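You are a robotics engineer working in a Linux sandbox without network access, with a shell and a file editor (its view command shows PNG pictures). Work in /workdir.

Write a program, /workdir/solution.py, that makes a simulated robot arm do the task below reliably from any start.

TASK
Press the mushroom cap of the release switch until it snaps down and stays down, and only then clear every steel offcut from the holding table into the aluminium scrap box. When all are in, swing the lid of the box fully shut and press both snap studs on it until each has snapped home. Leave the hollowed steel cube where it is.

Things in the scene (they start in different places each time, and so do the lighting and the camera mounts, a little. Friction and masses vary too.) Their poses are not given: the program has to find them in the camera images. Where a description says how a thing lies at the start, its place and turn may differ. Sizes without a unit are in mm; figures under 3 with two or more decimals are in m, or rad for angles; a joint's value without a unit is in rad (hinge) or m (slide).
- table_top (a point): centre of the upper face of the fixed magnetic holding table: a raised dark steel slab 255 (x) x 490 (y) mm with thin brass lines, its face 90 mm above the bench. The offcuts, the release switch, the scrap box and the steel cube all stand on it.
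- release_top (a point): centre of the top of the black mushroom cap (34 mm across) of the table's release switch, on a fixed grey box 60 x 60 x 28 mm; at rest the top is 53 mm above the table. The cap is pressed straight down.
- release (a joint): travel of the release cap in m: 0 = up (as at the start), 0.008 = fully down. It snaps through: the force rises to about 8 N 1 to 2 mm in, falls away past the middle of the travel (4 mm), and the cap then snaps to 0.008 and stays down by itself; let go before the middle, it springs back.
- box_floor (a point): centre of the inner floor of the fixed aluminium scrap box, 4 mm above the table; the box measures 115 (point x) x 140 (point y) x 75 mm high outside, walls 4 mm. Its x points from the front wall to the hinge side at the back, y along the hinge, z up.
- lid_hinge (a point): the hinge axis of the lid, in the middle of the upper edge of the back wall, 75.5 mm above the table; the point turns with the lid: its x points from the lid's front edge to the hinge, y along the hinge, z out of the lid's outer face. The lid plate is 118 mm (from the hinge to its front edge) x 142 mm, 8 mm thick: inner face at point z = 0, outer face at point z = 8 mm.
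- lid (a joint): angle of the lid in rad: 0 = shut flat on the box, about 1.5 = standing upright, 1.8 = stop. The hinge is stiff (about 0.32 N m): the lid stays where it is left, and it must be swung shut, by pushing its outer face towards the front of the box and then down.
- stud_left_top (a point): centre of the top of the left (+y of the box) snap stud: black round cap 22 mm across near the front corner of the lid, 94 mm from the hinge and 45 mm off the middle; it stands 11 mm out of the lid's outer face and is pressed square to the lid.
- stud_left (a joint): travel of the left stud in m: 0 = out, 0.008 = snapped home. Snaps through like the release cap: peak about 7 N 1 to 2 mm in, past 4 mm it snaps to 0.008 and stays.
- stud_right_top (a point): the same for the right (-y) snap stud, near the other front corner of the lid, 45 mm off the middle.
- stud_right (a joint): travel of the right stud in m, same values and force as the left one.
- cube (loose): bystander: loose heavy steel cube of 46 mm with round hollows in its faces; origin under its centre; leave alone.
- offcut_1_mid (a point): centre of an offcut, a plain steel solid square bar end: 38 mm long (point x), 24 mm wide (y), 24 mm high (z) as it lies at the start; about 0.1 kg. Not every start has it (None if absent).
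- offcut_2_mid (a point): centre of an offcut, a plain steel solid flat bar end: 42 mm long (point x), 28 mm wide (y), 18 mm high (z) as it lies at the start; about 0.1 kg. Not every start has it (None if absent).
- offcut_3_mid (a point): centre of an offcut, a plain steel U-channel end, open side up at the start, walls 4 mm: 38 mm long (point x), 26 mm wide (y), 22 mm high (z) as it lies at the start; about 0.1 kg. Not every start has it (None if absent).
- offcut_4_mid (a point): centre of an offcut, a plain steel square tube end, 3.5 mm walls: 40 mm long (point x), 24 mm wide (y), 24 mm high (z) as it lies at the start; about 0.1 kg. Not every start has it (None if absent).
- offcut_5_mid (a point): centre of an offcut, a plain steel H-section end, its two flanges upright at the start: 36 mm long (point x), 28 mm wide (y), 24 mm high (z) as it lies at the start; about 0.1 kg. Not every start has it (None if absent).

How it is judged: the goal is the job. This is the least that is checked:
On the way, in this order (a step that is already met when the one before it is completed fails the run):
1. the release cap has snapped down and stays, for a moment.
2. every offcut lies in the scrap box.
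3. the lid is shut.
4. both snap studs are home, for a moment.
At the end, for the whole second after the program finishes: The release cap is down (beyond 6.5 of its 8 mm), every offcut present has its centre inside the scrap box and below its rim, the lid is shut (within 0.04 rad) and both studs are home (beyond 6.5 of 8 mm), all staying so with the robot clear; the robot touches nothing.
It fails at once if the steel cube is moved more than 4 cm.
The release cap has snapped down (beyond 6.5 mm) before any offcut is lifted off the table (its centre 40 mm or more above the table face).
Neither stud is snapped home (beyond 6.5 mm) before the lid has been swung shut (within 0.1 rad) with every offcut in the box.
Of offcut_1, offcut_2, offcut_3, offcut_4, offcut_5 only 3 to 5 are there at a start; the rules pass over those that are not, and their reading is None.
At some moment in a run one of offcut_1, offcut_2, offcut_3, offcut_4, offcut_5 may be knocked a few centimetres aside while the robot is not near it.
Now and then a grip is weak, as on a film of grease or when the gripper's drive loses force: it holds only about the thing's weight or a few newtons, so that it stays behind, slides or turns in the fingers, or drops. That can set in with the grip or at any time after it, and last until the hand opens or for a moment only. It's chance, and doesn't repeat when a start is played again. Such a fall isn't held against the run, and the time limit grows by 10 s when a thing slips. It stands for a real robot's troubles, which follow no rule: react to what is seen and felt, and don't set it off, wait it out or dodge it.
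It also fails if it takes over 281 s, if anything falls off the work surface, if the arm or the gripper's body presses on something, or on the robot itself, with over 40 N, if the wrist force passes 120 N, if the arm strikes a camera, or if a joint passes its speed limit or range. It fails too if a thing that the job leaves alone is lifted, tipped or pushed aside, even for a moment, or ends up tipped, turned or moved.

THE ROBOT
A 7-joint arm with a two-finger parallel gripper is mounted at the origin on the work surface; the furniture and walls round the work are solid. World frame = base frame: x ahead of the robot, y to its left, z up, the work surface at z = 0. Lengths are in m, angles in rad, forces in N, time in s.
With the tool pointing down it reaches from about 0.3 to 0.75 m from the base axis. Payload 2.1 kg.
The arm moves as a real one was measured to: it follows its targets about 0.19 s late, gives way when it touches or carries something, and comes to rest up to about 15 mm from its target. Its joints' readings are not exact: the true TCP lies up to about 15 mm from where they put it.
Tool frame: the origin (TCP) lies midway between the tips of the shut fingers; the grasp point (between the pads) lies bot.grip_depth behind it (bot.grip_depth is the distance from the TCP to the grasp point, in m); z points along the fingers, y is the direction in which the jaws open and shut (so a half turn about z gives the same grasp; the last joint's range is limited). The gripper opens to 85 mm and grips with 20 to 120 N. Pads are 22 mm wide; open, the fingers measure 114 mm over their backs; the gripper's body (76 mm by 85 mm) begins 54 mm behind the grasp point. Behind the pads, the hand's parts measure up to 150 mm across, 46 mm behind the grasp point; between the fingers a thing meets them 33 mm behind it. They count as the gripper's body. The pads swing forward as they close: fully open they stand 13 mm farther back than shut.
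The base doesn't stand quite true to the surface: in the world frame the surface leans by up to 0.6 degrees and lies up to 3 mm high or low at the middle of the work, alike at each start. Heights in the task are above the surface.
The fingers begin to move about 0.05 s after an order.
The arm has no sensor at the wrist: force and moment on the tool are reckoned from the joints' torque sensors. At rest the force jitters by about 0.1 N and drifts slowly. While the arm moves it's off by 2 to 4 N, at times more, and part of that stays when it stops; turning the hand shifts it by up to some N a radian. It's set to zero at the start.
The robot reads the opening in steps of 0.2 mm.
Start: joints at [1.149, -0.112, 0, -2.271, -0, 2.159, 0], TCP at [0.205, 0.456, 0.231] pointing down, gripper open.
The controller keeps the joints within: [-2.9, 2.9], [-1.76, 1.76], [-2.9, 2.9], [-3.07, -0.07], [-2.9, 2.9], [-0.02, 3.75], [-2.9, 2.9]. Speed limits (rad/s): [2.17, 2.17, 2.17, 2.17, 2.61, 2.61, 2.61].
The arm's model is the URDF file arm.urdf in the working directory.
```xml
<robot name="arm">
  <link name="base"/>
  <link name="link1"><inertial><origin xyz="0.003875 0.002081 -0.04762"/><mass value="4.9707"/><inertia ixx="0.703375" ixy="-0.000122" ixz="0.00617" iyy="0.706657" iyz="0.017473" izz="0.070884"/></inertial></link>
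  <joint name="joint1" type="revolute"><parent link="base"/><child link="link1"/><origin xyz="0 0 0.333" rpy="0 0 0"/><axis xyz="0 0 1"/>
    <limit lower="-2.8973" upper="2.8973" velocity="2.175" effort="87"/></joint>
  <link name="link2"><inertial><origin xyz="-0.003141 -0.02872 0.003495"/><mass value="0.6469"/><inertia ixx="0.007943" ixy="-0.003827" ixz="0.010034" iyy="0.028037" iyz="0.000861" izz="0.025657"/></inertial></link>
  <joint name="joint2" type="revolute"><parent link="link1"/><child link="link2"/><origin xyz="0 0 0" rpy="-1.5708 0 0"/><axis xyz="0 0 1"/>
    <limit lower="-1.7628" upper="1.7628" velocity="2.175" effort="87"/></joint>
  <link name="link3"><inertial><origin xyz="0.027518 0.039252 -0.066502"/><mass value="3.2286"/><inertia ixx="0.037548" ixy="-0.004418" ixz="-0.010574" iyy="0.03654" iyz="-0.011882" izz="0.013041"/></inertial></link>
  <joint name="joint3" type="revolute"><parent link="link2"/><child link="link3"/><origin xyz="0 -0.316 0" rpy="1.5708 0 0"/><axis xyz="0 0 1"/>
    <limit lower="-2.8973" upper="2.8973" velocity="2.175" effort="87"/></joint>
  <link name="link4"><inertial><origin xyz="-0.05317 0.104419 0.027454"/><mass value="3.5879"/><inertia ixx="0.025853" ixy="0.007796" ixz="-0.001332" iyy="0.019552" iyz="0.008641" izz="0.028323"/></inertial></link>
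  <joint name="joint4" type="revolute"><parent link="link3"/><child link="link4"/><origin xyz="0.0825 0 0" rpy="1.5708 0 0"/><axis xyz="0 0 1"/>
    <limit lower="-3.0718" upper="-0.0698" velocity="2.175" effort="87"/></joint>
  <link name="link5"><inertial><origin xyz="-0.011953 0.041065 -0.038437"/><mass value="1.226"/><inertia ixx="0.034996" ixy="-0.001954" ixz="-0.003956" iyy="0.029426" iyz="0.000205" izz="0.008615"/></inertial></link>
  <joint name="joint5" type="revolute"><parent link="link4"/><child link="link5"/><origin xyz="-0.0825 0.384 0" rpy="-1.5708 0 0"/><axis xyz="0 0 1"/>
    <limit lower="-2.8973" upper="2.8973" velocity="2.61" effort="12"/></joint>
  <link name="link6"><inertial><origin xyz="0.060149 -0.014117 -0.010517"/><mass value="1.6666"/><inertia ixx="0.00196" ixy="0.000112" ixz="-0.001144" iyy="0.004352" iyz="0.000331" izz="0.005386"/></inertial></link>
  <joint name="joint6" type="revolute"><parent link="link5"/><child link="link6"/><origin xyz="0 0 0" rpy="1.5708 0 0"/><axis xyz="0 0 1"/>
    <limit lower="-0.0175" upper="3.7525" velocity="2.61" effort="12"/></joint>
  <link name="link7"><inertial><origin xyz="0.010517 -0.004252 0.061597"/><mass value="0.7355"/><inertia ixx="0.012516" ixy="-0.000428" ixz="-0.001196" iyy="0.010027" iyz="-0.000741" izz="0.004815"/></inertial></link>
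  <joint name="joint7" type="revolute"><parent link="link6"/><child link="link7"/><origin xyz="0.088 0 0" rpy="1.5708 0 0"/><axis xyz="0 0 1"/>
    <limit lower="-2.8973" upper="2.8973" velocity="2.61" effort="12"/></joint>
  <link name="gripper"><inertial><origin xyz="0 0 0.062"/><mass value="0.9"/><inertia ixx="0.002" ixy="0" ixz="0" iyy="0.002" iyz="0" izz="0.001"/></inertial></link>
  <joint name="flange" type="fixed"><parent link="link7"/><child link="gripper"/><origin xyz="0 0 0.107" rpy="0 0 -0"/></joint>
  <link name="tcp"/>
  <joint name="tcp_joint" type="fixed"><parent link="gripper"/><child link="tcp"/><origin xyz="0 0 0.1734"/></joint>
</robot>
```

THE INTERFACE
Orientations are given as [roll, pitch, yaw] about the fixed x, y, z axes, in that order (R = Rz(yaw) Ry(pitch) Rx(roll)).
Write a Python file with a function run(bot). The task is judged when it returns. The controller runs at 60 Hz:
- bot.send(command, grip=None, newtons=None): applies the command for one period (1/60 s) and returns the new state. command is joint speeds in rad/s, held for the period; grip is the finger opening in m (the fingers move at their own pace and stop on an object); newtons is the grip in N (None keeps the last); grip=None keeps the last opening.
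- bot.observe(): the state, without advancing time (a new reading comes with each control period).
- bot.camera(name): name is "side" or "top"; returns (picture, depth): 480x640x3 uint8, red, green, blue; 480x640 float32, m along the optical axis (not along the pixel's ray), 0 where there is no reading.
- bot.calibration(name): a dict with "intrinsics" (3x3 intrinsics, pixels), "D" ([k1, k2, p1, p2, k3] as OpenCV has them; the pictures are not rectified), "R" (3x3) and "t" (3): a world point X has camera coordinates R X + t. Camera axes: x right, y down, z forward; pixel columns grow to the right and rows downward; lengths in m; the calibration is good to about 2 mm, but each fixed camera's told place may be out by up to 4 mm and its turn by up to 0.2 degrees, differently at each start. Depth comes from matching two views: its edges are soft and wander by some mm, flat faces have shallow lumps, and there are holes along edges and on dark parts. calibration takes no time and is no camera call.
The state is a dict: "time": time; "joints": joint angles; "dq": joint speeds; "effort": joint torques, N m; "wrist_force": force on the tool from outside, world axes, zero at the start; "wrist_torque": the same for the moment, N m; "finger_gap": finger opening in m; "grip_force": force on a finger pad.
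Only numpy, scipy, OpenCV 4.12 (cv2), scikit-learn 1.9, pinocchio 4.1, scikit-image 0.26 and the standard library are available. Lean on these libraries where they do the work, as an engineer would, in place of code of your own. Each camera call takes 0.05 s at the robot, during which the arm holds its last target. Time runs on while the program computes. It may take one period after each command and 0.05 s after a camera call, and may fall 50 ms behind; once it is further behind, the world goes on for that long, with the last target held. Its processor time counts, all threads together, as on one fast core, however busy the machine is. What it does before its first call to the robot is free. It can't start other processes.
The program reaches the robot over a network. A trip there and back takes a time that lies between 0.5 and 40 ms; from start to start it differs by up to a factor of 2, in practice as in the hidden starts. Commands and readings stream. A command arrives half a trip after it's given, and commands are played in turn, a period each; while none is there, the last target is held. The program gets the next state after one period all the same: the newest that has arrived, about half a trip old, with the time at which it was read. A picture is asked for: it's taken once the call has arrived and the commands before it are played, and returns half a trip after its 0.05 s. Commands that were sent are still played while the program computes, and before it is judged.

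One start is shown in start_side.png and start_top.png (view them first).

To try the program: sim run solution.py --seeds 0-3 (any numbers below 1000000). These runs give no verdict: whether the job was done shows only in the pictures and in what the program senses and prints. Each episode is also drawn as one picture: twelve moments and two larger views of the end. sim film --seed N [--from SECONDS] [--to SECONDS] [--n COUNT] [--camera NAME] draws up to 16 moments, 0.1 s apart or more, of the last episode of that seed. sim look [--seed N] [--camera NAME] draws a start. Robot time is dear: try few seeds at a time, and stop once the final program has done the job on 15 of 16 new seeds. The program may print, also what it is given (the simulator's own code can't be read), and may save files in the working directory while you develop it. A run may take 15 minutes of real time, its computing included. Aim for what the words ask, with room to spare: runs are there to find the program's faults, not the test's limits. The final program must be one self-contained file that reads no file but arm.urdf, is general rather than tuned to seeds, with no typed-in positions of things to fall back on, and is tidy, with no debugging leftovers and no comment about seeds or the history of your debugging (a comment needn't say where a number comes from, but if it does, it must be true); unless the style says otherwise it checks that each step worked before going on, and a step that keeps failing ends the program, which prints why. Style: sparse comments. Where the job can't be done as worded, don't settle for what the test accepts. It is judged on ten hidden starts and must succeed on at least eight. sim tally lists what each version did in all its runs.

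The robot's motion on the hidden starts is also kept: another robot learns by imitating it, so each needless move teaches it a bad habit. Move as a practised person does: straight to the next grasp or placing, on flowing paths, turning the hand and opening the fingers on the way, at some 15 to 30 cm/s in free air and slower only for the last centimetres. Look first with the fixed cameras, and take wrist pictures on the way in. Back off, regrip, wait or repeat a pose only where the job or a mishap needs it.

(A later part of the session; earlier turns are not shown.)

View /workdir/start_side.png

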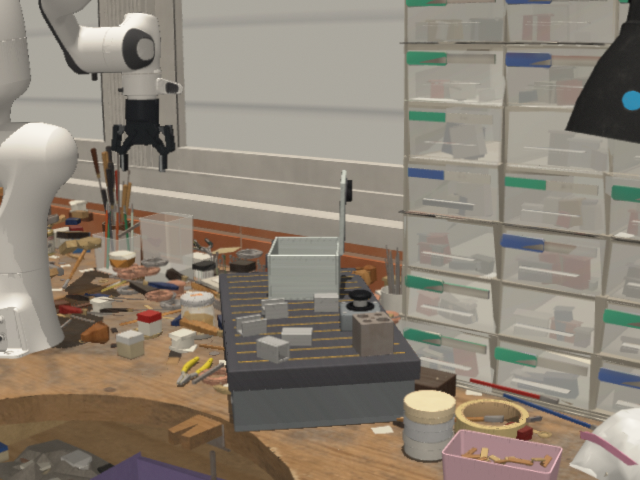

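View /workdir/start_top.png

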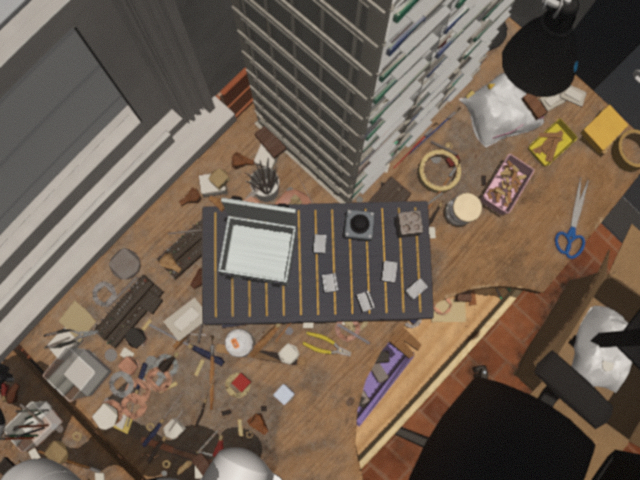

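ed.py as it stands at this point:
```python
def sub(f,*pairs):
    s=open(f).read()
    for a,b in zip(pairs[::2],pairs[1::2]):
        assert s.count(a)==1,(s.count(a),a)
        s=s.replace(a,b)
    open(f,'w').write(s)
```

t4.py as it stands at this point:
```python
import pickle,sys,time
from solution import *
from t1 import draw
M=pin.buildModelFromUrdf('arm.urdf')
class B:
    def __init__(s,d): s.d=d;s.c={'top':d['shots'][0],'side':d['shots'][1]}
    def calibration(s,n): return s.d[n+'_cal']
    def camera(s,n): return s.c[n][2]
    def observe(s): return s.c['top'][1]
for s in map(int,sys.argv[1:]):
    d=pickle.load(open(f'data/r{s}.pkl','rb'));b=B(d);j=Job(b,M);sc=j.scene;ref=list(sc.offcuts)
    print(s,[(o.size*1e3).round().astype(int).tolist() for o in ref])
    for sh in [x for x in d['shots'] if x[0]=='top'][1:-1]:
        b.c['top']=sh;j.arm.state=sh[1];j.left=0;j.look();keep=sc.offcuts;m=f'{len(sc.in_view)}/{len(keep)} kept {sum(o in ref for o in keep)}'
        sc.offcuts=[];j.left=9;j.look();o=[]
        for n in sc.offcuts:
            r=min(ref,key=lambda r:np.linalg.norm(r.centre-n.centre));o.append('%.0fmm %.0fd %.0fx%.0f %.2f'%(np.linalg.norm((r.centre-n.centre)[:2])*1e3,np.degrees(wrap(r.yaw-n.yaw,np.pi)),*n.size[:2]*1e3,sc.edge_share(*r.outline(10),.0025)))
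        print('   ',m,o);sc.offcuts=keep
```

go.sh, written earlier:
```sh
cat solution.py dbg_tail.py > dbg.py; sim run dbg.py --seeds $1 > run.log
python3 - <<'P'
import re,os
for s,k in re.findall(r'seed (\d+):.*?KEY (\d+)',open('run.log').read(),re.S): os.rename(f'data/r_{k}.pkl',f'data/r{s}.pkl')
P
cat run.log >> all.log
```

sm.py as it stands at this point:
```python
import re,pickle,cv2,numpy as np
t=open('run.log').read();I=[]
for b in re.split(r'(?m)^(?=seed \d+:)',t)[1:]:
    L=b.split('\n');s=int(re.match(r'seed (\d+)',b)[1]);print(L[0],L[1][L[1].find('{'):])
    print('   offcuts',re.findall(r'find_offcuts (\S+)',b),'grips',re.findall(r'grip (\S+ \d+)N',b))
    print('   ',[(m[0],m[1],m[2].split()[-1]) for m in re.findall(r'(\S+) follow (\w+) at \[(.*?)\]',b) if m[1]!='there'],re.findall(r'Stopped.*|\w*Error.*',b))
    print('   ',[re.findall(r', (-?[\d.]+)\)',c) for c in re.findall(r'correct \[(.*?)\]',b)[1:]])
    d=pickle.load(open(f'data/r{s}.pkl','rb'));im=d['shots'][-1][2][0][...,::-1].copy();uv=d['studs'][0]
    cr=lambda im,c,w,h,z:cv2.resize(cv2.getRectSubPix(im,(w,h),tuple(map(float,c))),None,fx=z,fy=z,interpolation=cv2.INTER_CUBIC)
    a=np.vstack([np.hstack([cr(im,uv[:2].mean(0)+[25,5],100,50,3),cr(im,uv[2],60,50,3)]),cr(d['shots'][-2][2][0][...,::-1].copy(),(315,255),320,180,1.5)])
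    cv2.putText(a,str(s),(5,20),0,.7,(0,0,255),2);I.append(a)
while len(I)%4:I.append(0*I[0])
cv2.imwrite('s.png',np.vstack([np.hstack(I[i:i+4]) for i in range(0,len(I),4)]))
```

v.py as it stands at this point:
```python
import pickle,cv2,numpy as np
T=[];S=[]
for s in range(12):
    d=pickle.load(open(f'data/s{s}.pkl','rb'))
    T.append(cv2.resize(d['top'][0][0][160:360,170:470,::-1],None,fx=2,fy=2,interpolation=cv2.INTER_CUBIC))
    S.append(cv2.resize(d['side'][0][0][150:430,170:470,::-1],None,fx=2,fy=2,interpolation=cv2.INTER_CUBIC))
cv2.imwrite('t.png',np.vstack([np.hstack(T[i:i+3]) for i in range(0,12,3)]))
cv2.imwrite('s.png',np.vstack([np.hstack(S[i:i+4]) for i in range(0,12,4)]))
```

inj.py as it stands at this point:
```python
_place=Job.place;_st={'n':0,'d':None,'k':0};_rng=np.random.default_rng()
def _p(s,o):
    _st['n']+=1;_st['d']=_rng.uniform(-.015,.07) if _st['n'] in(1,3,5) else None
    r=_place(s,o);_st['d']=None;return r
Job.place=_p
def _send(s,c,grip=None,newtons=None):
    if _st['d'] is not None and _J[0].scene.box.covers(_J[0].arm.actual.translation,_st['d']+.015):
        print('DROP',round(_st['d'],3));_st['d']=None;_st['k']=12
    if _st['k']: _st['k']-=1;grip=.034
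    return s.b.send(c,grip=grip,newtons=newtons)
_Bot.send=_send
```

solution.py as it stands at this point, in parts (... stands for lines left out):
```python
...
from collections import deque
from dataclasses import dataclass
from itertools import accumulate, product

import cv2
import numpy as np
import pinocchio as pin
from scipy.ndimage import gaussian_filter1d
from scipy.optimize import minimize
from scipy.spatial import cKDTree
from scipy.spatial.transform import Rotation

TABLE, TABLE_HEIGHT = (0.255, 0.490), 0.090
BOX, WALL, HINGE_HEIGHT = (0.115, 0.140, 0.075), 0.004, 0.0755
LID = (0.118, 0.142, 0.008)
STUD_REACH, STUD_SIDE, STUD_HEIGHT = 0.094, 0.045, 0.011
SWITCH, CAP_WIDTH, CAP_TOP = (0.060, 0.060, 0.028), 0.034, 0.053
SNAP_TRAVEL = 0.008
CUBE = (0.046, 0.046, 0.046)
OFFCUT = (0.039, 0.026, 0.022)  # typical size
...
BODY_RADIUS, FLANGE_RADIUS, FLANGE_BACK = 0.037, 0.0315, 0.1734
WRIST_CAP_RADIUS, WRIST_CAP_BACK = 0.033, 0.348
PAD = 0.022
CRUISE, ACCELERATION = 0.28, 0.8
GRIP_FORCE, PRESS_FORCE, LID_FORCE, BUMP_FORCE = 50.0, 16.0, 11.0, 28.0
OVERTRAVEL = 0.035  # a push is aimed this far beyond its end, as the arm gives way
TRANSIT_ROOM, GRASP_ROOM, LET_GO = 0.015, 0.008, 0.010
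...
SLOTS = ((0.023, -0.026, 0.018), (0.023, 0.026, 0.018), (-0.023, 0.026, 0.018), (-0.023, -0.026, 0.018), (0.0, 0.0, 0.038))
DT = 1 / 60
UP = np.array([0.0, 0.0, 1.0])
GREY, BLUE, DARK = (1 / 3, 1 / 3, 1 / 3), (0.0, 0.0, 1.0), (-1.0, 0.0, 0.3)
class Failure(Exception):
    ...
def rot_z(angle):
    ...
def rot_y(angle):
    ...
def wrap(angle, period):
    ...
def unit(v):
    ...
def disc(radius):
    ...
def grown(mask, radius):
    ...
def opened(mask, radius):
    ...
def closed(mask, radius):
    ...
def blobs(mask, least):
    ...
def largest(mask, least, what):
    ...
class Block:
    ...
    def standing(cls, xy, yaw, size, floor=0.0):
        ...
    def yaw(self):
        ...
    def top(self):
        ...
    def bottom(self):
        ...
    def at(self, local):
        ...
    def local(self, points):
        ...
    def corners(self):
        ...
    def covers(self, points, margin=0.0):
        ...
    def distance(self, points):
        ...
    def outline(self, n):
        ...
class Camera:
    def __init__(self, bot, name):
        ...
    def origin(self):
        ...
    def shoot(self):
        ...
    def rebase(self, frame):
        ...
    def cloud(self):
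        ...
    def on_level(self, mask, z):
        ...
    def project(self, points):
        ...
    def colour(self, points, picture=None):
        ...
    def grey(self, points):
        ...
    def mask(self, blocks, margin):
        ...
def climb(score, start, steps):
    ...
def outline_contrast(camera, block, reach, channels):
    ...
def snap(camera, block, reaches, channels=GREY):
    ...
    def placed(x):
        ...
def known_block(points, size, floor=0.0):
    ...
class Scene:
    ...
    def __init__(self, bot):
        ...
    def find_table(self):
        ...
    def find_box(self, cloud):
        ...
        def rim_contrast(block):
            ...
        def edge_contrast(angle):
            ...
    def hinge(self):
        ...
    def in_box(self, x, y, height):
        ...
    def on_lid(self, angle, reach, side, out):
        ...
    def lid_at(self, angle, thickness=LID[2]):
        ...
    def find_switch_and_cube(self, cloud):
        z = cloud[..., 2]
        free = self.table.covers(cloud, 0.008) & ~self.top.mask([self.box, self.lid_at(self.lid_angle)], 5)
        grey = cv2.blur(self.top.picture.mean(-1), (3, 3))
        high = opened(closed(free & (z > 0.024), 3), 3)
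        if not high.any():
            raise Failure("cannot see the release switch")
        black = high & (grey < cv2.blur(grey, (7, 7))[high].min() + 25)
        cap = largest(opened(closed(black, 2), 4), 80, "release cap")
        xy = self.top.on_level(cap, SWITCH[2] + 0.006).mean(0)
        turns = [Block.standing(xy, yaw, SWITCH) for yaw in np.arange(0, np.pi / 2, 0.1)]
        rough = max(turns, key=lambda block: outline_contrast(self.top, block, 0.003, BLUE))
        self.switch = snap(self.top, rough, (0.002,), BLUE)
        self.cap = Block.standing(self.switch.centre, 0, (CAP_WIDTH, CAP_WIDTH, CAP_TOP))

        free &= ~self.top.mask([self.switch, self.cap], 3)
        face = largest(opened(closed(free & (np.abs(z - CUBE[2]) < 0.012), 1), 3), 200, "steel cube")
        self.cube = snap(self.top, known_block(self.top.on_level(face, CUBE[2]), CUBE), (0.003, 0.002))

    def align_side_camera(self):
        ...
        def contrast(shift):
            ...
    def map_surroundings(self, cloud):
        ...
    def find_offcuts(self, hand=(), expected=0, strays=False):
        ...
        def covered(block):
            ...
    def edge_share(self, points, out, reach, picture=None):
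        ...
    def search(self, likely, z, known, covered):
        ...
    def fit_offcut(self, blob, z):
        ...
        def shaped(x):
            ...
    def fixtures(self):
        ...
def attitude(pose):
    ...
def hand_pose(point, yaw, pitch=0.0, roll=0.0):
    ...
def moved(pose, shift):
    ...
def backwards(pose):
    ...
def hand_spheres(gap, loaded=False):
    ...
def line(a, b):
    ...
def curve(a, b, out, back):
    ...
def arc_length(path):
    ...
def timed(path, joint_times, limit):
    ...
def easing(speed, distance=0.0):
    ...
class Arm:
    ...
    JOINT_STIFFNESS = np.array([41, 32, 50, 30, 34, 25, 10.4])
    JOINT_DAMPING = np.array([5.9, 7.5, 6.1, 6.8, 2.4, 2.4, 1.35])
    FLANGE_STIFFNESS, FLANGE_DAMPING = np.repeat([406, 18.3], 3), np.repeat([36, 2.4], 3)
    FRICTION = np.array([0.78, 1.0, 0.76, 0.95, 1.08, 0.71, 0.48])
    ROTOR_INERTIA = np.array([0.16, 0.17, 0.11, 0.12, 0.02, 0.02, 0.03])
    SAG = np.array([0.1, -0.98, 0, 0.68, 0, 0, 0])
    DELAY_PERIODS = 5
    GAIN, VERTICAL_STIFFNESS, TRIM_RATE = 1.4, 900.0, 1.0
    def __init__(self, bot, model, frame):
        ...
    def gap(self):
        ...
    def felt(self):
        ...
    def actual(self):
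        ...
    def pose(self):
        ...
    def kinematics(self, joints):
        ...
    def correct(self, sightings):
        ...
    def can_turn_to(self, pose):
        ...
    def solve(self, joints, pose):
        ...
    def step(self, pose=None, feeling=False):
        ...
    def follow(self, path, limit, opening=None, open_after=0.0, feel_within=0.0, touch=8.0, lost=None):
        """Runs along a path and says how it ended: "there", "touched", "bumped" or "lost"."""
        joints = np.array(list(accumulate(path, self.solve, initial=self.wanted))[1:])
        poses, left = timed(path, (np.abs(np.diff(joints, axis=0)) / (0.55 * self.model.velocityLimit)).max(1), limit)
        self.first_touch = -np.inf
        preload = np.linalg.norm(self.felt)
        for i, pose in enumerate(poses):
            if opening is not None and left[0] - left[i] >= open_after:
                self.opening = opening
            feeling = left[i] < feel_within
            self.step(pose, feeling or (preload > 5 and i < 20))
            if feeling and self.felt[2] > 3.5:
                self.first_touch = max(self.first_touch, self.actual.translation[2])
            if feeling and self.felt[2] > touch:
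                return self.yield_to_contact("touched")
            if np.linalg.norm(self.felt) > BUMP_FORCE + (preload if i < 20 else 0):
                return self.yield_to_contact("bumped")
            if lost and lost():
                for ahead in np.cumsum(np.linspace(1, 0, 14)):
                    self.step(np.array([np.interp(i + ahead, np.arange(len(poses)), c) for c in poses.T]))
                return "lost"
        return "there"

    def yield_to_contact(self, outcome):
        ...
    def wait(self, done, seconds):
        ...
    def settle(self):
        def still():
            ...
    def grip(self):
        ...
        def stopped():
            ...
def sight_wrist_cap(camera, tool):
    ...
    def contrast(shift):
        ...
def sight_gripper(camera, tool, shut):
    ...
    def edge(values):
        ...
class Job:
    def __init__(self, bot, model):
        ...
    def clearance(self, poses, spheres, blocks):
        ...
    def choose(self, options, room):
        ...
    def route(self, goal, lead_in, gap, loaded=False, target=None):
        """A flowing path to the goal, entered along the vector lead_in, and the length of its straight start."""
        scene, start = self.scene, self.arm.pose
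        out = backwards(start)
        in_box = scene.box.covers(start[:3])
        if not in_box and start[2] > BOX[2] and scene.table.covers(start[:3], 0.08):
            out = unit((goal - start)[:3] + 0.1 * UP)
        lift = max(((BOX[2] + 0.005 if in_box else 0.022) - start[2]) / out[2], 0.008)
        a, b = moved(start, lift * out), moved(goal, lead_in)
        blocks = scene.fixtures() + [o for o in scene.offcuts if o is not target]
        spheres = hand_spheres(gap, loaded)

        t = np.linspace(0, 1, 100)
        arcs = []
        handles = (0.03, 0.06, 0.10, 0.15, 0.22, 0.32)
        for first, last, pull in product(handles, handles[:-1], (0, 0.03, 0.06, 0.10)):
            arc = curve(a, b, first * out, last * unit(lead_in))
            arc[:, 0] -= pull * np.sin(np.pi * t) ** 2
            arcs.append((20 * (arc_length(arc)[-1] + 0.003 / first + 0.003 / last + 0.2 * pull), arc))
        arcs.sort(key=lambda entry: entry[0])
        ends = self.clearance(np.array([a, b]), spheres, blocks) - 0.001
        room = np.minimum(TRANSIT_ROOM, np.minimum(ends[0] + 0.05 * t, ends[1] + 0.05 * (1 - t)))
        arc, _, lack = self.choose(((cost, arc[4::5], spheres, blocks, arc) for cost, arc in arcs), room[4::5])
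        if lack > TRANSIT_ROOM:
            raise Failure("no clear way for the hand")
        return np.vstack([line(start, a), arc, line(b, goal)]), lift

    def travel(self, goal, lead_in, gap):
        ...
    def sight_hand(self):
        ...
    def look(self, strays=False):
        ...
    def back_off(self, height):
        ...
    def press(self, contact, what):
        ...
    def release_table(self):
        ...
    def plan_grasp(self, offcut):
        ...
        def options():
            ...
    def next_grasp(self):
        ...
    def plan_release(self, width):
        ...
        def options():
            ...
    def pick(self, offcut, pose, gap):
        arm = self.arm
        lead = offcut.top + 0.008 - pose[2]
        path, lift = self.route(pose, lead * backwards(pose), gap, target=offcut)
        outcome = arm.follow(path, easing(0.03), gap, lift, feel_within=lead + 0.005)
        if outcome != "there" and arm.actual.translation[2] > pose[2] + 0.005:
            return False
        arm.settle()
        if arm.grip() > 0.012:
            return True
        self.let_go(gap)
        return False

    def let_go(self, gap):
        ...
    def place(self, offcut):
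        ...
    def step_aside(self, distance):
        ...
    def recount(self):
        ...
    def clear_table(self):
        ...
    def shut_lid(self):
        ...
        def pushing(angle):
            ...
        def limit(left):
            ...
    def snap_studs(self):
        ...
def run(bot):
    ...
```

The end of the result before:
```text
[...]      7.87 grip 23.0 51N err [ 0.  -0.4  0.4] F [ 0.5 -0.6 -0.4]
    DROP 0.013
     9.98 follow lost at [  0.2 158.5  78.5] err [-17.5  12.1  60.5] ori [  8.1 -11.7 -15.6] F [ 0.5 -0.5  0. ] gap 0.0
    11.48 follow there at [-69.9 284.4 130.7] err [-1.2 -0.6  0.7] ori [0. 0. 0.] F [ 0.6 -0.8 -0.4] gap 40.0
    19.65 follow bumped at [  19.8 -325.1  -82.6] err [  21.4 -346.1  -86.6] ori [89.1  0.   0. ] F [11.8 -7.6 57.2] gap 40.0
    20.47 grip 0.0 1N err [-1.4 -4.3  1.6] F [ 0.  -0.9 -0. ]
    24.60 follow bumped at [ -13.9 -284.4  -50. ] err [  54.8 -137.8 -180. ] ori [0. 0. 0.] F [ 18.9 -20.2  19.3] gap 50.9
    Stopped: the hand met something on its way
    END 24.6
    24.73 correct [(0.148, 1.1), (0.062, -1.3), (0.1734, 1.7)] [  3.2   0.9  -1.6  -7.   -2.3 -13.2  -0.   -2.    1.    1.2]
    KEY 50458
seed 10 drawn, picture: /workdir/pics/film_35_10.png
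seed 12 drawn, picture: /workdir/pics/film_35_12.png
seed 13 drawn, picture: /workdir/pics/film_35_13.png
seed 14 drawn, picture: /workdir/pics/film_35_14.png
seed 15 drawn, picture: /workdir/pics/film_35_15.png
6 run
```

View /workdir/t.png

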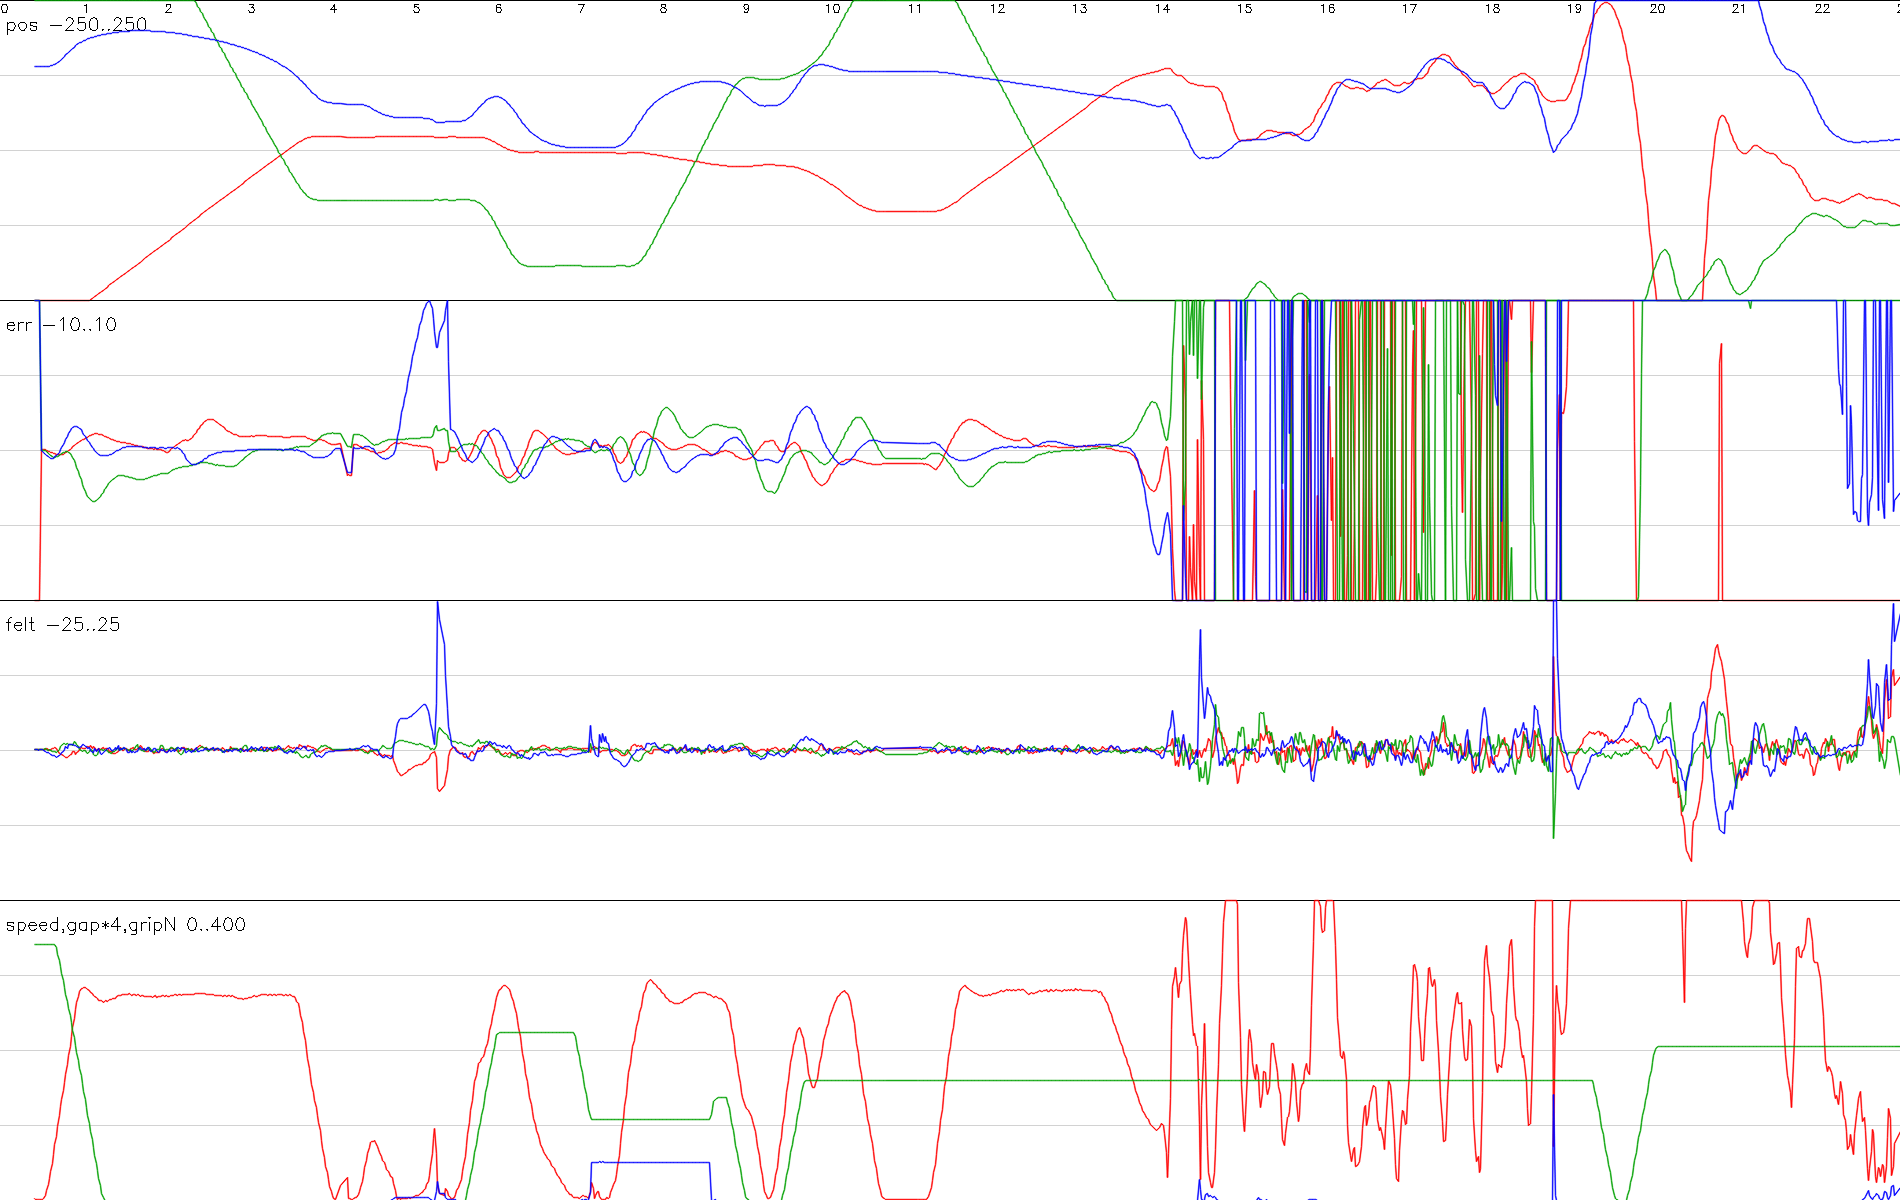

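```bash
cd /workdir; python3 - <<'E'
from ed import sub
L='''        lift = max(((BOX[2] + 0.005 if in_box else 0.022) - start[2]) / out[2], 0.008)
'''
sub('solution.py',L,'','        if not in_box and start[2]',L+'        if not in_box and start[2]',
'''        poses, left = timed(path, (np.abs(np.diff(joints, axis=0)) / (0.55''','''        turns = np.abs(np.diff(joints, axis=0))
        if turns.max() > 0.2 or np.linalg.norm(self.kinematics(joints[-1])[0].translation - path[-1, :3]) > 0.002:
            raise Failure("the way ahead is out of the arm's reach")
        poses, left = timed(path, (turns / (0.55''',
'arm.actual.translation[2] > pose[2] + 0.005:','np.linalg.norm(arm.actual.translation - pose[:3]) > 0.006:',
'''        high = opened(closed(free & (z > 0.024), 3), 3)
''','''        high = free & (z > 0.018)
        high = opened(binary_fill_holes(closed(high | grown(high, 6) & np.isnan(z), 2)), 9)
''','import gaussian_filter1d','import binary_fill_holes, gaussian_filter1d')
sub('sm.py',"    d=pickle.load(","    if 'correct' not in b or 'KEY' not in b: continue\n    d=pickle.load(")
E
cat > t6.py <<'E'
import pickle,glob,t1,sys
sys.argv=sys.argv[:1]
import t4
from solution import *
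for s in range(16):
    o=[]
    try:
        d=pickle.load(open(f'data/s{s}.pkl','rb'))
        for k in range(4): d['top'].append(d['top'].pop(0));o.append(Scene(t1.B(d)))
    except FileNotFoundError: pass
    try: o.append(Scene(t4.B(pickle.load(open(f'data/r{s}.pkl','rb')))))
    except FileNotFoundError: pass
    if o: print(s,[len(c.offcuts) for c in o],np.ptp([np.r_[c.switch.centre[:2],c.cube.centre[:2],c.box.centre[:2],c.box.yaw,c.lid_angle,c.side.t[:2]] for c in o],axis=0)*1e3)
E
OMP_NUM_THREADS=1 python3 t6.py
cat > dr.py <<'E'
import pickle,sys,cv2,numpy as np
I=[]
for s in sys.argv[1:]:
    d=pickle.load(open(f'data/r{s}.pkl','rb'))
    for n,st,r in d['shots']:
        if n=='top' and abs(st['finger_gap']-.04)<.001:
            a=cv2.resize(r[0][170:350,170:450,::-1],None,fx=1.8,fy=1.8,interpolation=2);cv2.putText(a,f"{s} {st['time']:.1f}",(5,20),0,.7,(0,0,255),2)
            if I and abs(last-st['time'])<.5: continue
            last=st['time'];I.append(a)
while len(I)%4:I.append(0*I[0])
cv2.imwrite('t.png',np.vstack([np.hstack(I[i:i+4]) for i in range(0,len(I),4)]))
E
sed -i 's/uniform(-.015,.07)/uniform(.025,.1)/' inj.py; bash go.sh 11-14 inj.py; python3 sm.py; grep -E "^seed .*ran|find_off|DROP" run.log | cut -c1-170; python3 dr.py 11 12 13 14
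```

View /workdir/t.png

```text
seed 11: ran (46.77 s, 0.78 s of it while the program computed) {'wrist_N': 23.03, 'joint_speed': 0.57}
   offcuts ['3/3', '2/3', '3/3', '2/2', '2/2', '0/1', '1/1', '0/0'] grips ['24.8 52', '27.0 51', '22.9 52', '24.8 51', '23.2 47', '23.2 47']
    [('5.36', 'touched', '45.8'), ('9.55', 'lost', '94.5'), ('21.81', 'lost', '125.1'), ('31.54', 'lost', '75.6'), ('37.56', 'touched', '28.1'), ('41.33', 'touched', '84.3'), ('42.86', 'touched', '86.9'), ('44.56', 'touched', '87.')] []
    [['-3.5', '6.9', '-6.2', '-5.8', '0.1'], ['2.9', '0.9', '0.1', '1.1', '-0.2']]
seed 12: ran (60.48 s, 2.66 s of it while the program computed) {'wrist_N': 21.05, 'joint_speed': 0.56}
   offcuts ['5/5', '1/5', '5/5', '3/4', '4/4', '1/3', '3/3', '2/2', '1/1', '0/0'] grips ['26.6 50', '24.8 52', '27.0 50', '23.6 48', '22.7 51', '34.9 49', '37.4 49', '41.0 51']
    [('5.82', 'touched', '45.9'), ('10.32', 'lost', '94.'), ('21.77', 'lost', '108.6'), ('33.90', 'lost', '120.7'), ('55.04', 'touched', '84.8'), ('56.54', 'touched', '87.4'), ('58.23', 'touched', '87.5')] []
    [['0.2', '1.0', '-0.1', '1.5', '-0.0'], ['1.5', '-1.4', '-1.4', '-2.9', '0.1']]
seed 13: ran (46.64 s, 0.62 s of it while the program computed) {'wrist_N': 21.02, 'joint_speed': 0.56}
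   offcuts ['4/4', '0/4', '4/4', '3/3', '2/2', '1/1', '1/1', '0/0'] grips ['25.0 50', '24.8 50', '23.0 49', '26.6 51', '27.0 49', '22.7 49']
    [('5.72', 'touched', '45.3'), ('9.81', 'lost', '113.3'), ('31.34', 'lost', '103.'), ('41.25', 'touched', '84.8'), ('42.75', 'touched', '87.7'), ('44.43', 'touched', '87.8')] []
    [['1.2', '0.7', '0.3', '0.4', '-2.8'], ['0.7', '-0.1', '-1.2', '-2.4', '-0.5']]
seed 14: ran (46.21 s, 0.55 s of it while the program computed) {'wrist_N': 21.07, 'joint_speed': 0.56}
   offcuts ['3/3', '0/3', '3/3', '2/2', '2/2', '1/1', '1/1', '0/0'] grips ['27.0 51', '22.9 49', '23.0 51', '23.0 50', '24.8 50', '24.8 51']
    [('5.68', 'touched', '46.6'), ('9.76', 'lost', '92.8'), ('20.06', 'lost', '84.2'), ('30.97', 'lost', '115.1'), ('40.88', 'touched', '85.5'), ('42.35', 'touched', '88.1'), ('44.00', 'touched', '88.2')] []
    [['-0.3', '-0.8', '-3.7', '-2.7', '-1.5'], ['2.0', '0.7', '-1.0', '-0.9', '0.3']]
seed 11: ran (46.77 s, 0.78 s of it while the program computed)
     0.38 find_offcuts 3/3 [-89, -163, 40, 26, 25] [22, -97, 38, 31, 22] [-51, -94, 39, 29, 22]
     5.42 find_offcuts 2/3 [-89, -163, 40, 26, 25] [-51, -94, 39, 29, 22] [22, -97, 38, 31, 22]
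    DROP 0.033
    11.10 find_offcuts 3/3 [-89, -163, 40, 26, 25] [22, -97, 38, 31, 22] [29, -33, 39, 28, 23]
    16.59 find_offcuts 2/2 [-89, -163, 40, 26, 25] [29, -33, 39, 28, 23]
    DROP 0.092
    23.43 find_offcuts 2/2 [29, -33, 39, 28, 23] [-2, 62, 39, 25, 25]
    28.38 find_offcuts 0/1 [-2, 62, 39, 25, 25]
    DROP 0.032
    33.39 find_offcuts 1/1 [-1, 61, 39, 25, 26]
    37.73 find_offcuts 0/0 
seed 12: ran (60.48 s, 2.66 s of it while the program computed)
     0.46 find_offcuts 5/5 [-51, -207, 44, 30, 22] [-36, 27, 42, 26, 23] [-82, -91, 38, 30, 22] [20, -81, 40, 28, 22] [7, -180, 40, 26, 23]
     5.92 find_offcuts 1/5 [-51, -207, 44, 30, 22] [-36, 27, 42, 26, 23] [-82, -91, 38, 30, 22] [20, -81, 40, 28, 22] [7, -180, 40, 26, 23]
    DROP 0.042
    11.90 find_offcuts 5/5 [-36, 27, 42, 26, 23] [-82, -91, 38, 30, 22] [20, -81, 40, 28, 22] [7, -180, 40, 26, 23] [8, 44, 44, 20, 25]
    17.23 find_offcuts 3/4 [-36, 27, 42, 26, 23] [-82, -91, 38, 30, 22] [7, -180, 40, 26, 23] [8, 44, 44, 20, 25]
    DROP 0.061
    23.39 find_offcuts 4/4 [7, -180, 40, 26, 23] [-25, 60, 38, 25, 25] [-43, 16, 43, 26, 23] [38, 43, 44, 20, 26]
    28.73 find_offcuts 1/3 [7, -180, 40, 26, 23] [-25, 60, 38, 25, 25] [38, 43, 44, 20, 26]
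    DROP 0.061
    35.45 find_offcuts 3/3 [-19, 9, 40, 25, 26] [-29, 58, 38, 27, 28] [42, 39, 43, 20, 25]
    41.39 find_offcuts 2/2 [-19, 9, 40, 25, 26] [42, 39, 43, 20, 25]
    45.98 find_offcuts 1/1 [42, 39, 43, 20, 25]
    51.61 find_offcuts 0/0 
seed 13: ran (46.64 s, 0.62 s of it while the program computed)
     0.42 find_offcuts 4/4 [-80, -53, 44, 29, 22] [-79, -122, 37, 30, 22] [-65, -9, 42, 26, 24] [-5, -96, 39, 28, 22]
     5.83 find_offcuts 0/4 [-80, -53, 44, 29, 22] [-79, -122, 37, 30, 22] [-65, -9, 42, 26, 24] [-5, -96, 39, 28, 22]
    DROP 0.086
    11.43 find_offcuts 4/4 [-80, -53, 44, 29, 22] [-79, -122, 37, 30, 22] [-65, -9, 42, 26, 24] [-17, -14, 40, 28, 22]
    16.32 find_offcuts 3/3 [-80, -53, 44, 29, 22] [-79, -122, 37, 30, 22] [-65, -9, 42, 26, 24]
    DROP 0.099
    21.66 find_offcuts 2/2 [-80, -53, 44, 29, 22] [-79, -122, 37, 30, 22]
    26.61 find_offcuts 1/1 [-79, -122, 37, 30, 22]
    DROP 0.068
    32.88 find_offcuts 1/1 [-44, 44, 38, 27, 27]
    37.53 find_offcuts 0/0 
seed 14: ran (46.21 s, 0.55 s of it while the program computed)
     0.39 find_offcuts 3/3 [-21, -22, 39, 28, 22] [-19, -167, 38, 30, 22] [26, -72, 40, 26, 22]
     5.79 find_offcuts 0/3 [-21, -22, 39, 28, 22] [-19, -167, 38, 30, 22] [26, -72, 40, 26, 22]
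    DROP 0.061
    11.29 find_offcuts 3/3 [-21, -22, 39, 28, 22] [26, -72, 40, 26, 22] [-26, 49, 32, 25, 23]
    16.44 find_offcuts 2/2 [-21, -22, 39, 28, 22] [26, -72, 40, 26, 22]
    21.90 find_offcuts 2/2 [-21, -22, 39, 28, 22] [22, -71, 40, 26, 23]
    26.90 find_offcuts 1/1 [-21, -22, 39, 28, 22]
    DROP 0.086
    32.57 find_offcuts 1/1 [-24, 52, 40, 29, 22]
    37.30 find_offcuts 0/0 
Traceback (most recent call last):
  File "/workdir/t6.py", line 9, in <module>
    for k in range(4): d['top'].append(d['top'].pop(0));o.append(Scene(t1.B(d)))
                                                                 ~~~~~^^^^^^^^^
  File "/workdir/solution.py", line 232, in __init__
    self.find_box(cloud)
    ~~~~~~~~~~~~~^^^^^^^
  File "/workdir/solution.py", line 269, in find_box
    floor = largest(opened(closed(hull & (np.abs(z) < 0.018), 1), 5), 1000, "floor of the scrap box")
  File "/workdir/solution.py", line 89, in largest
    raise Failure(f"cannot see the {what}")
solution.Failure: cannot see the floor of the scrap box
```

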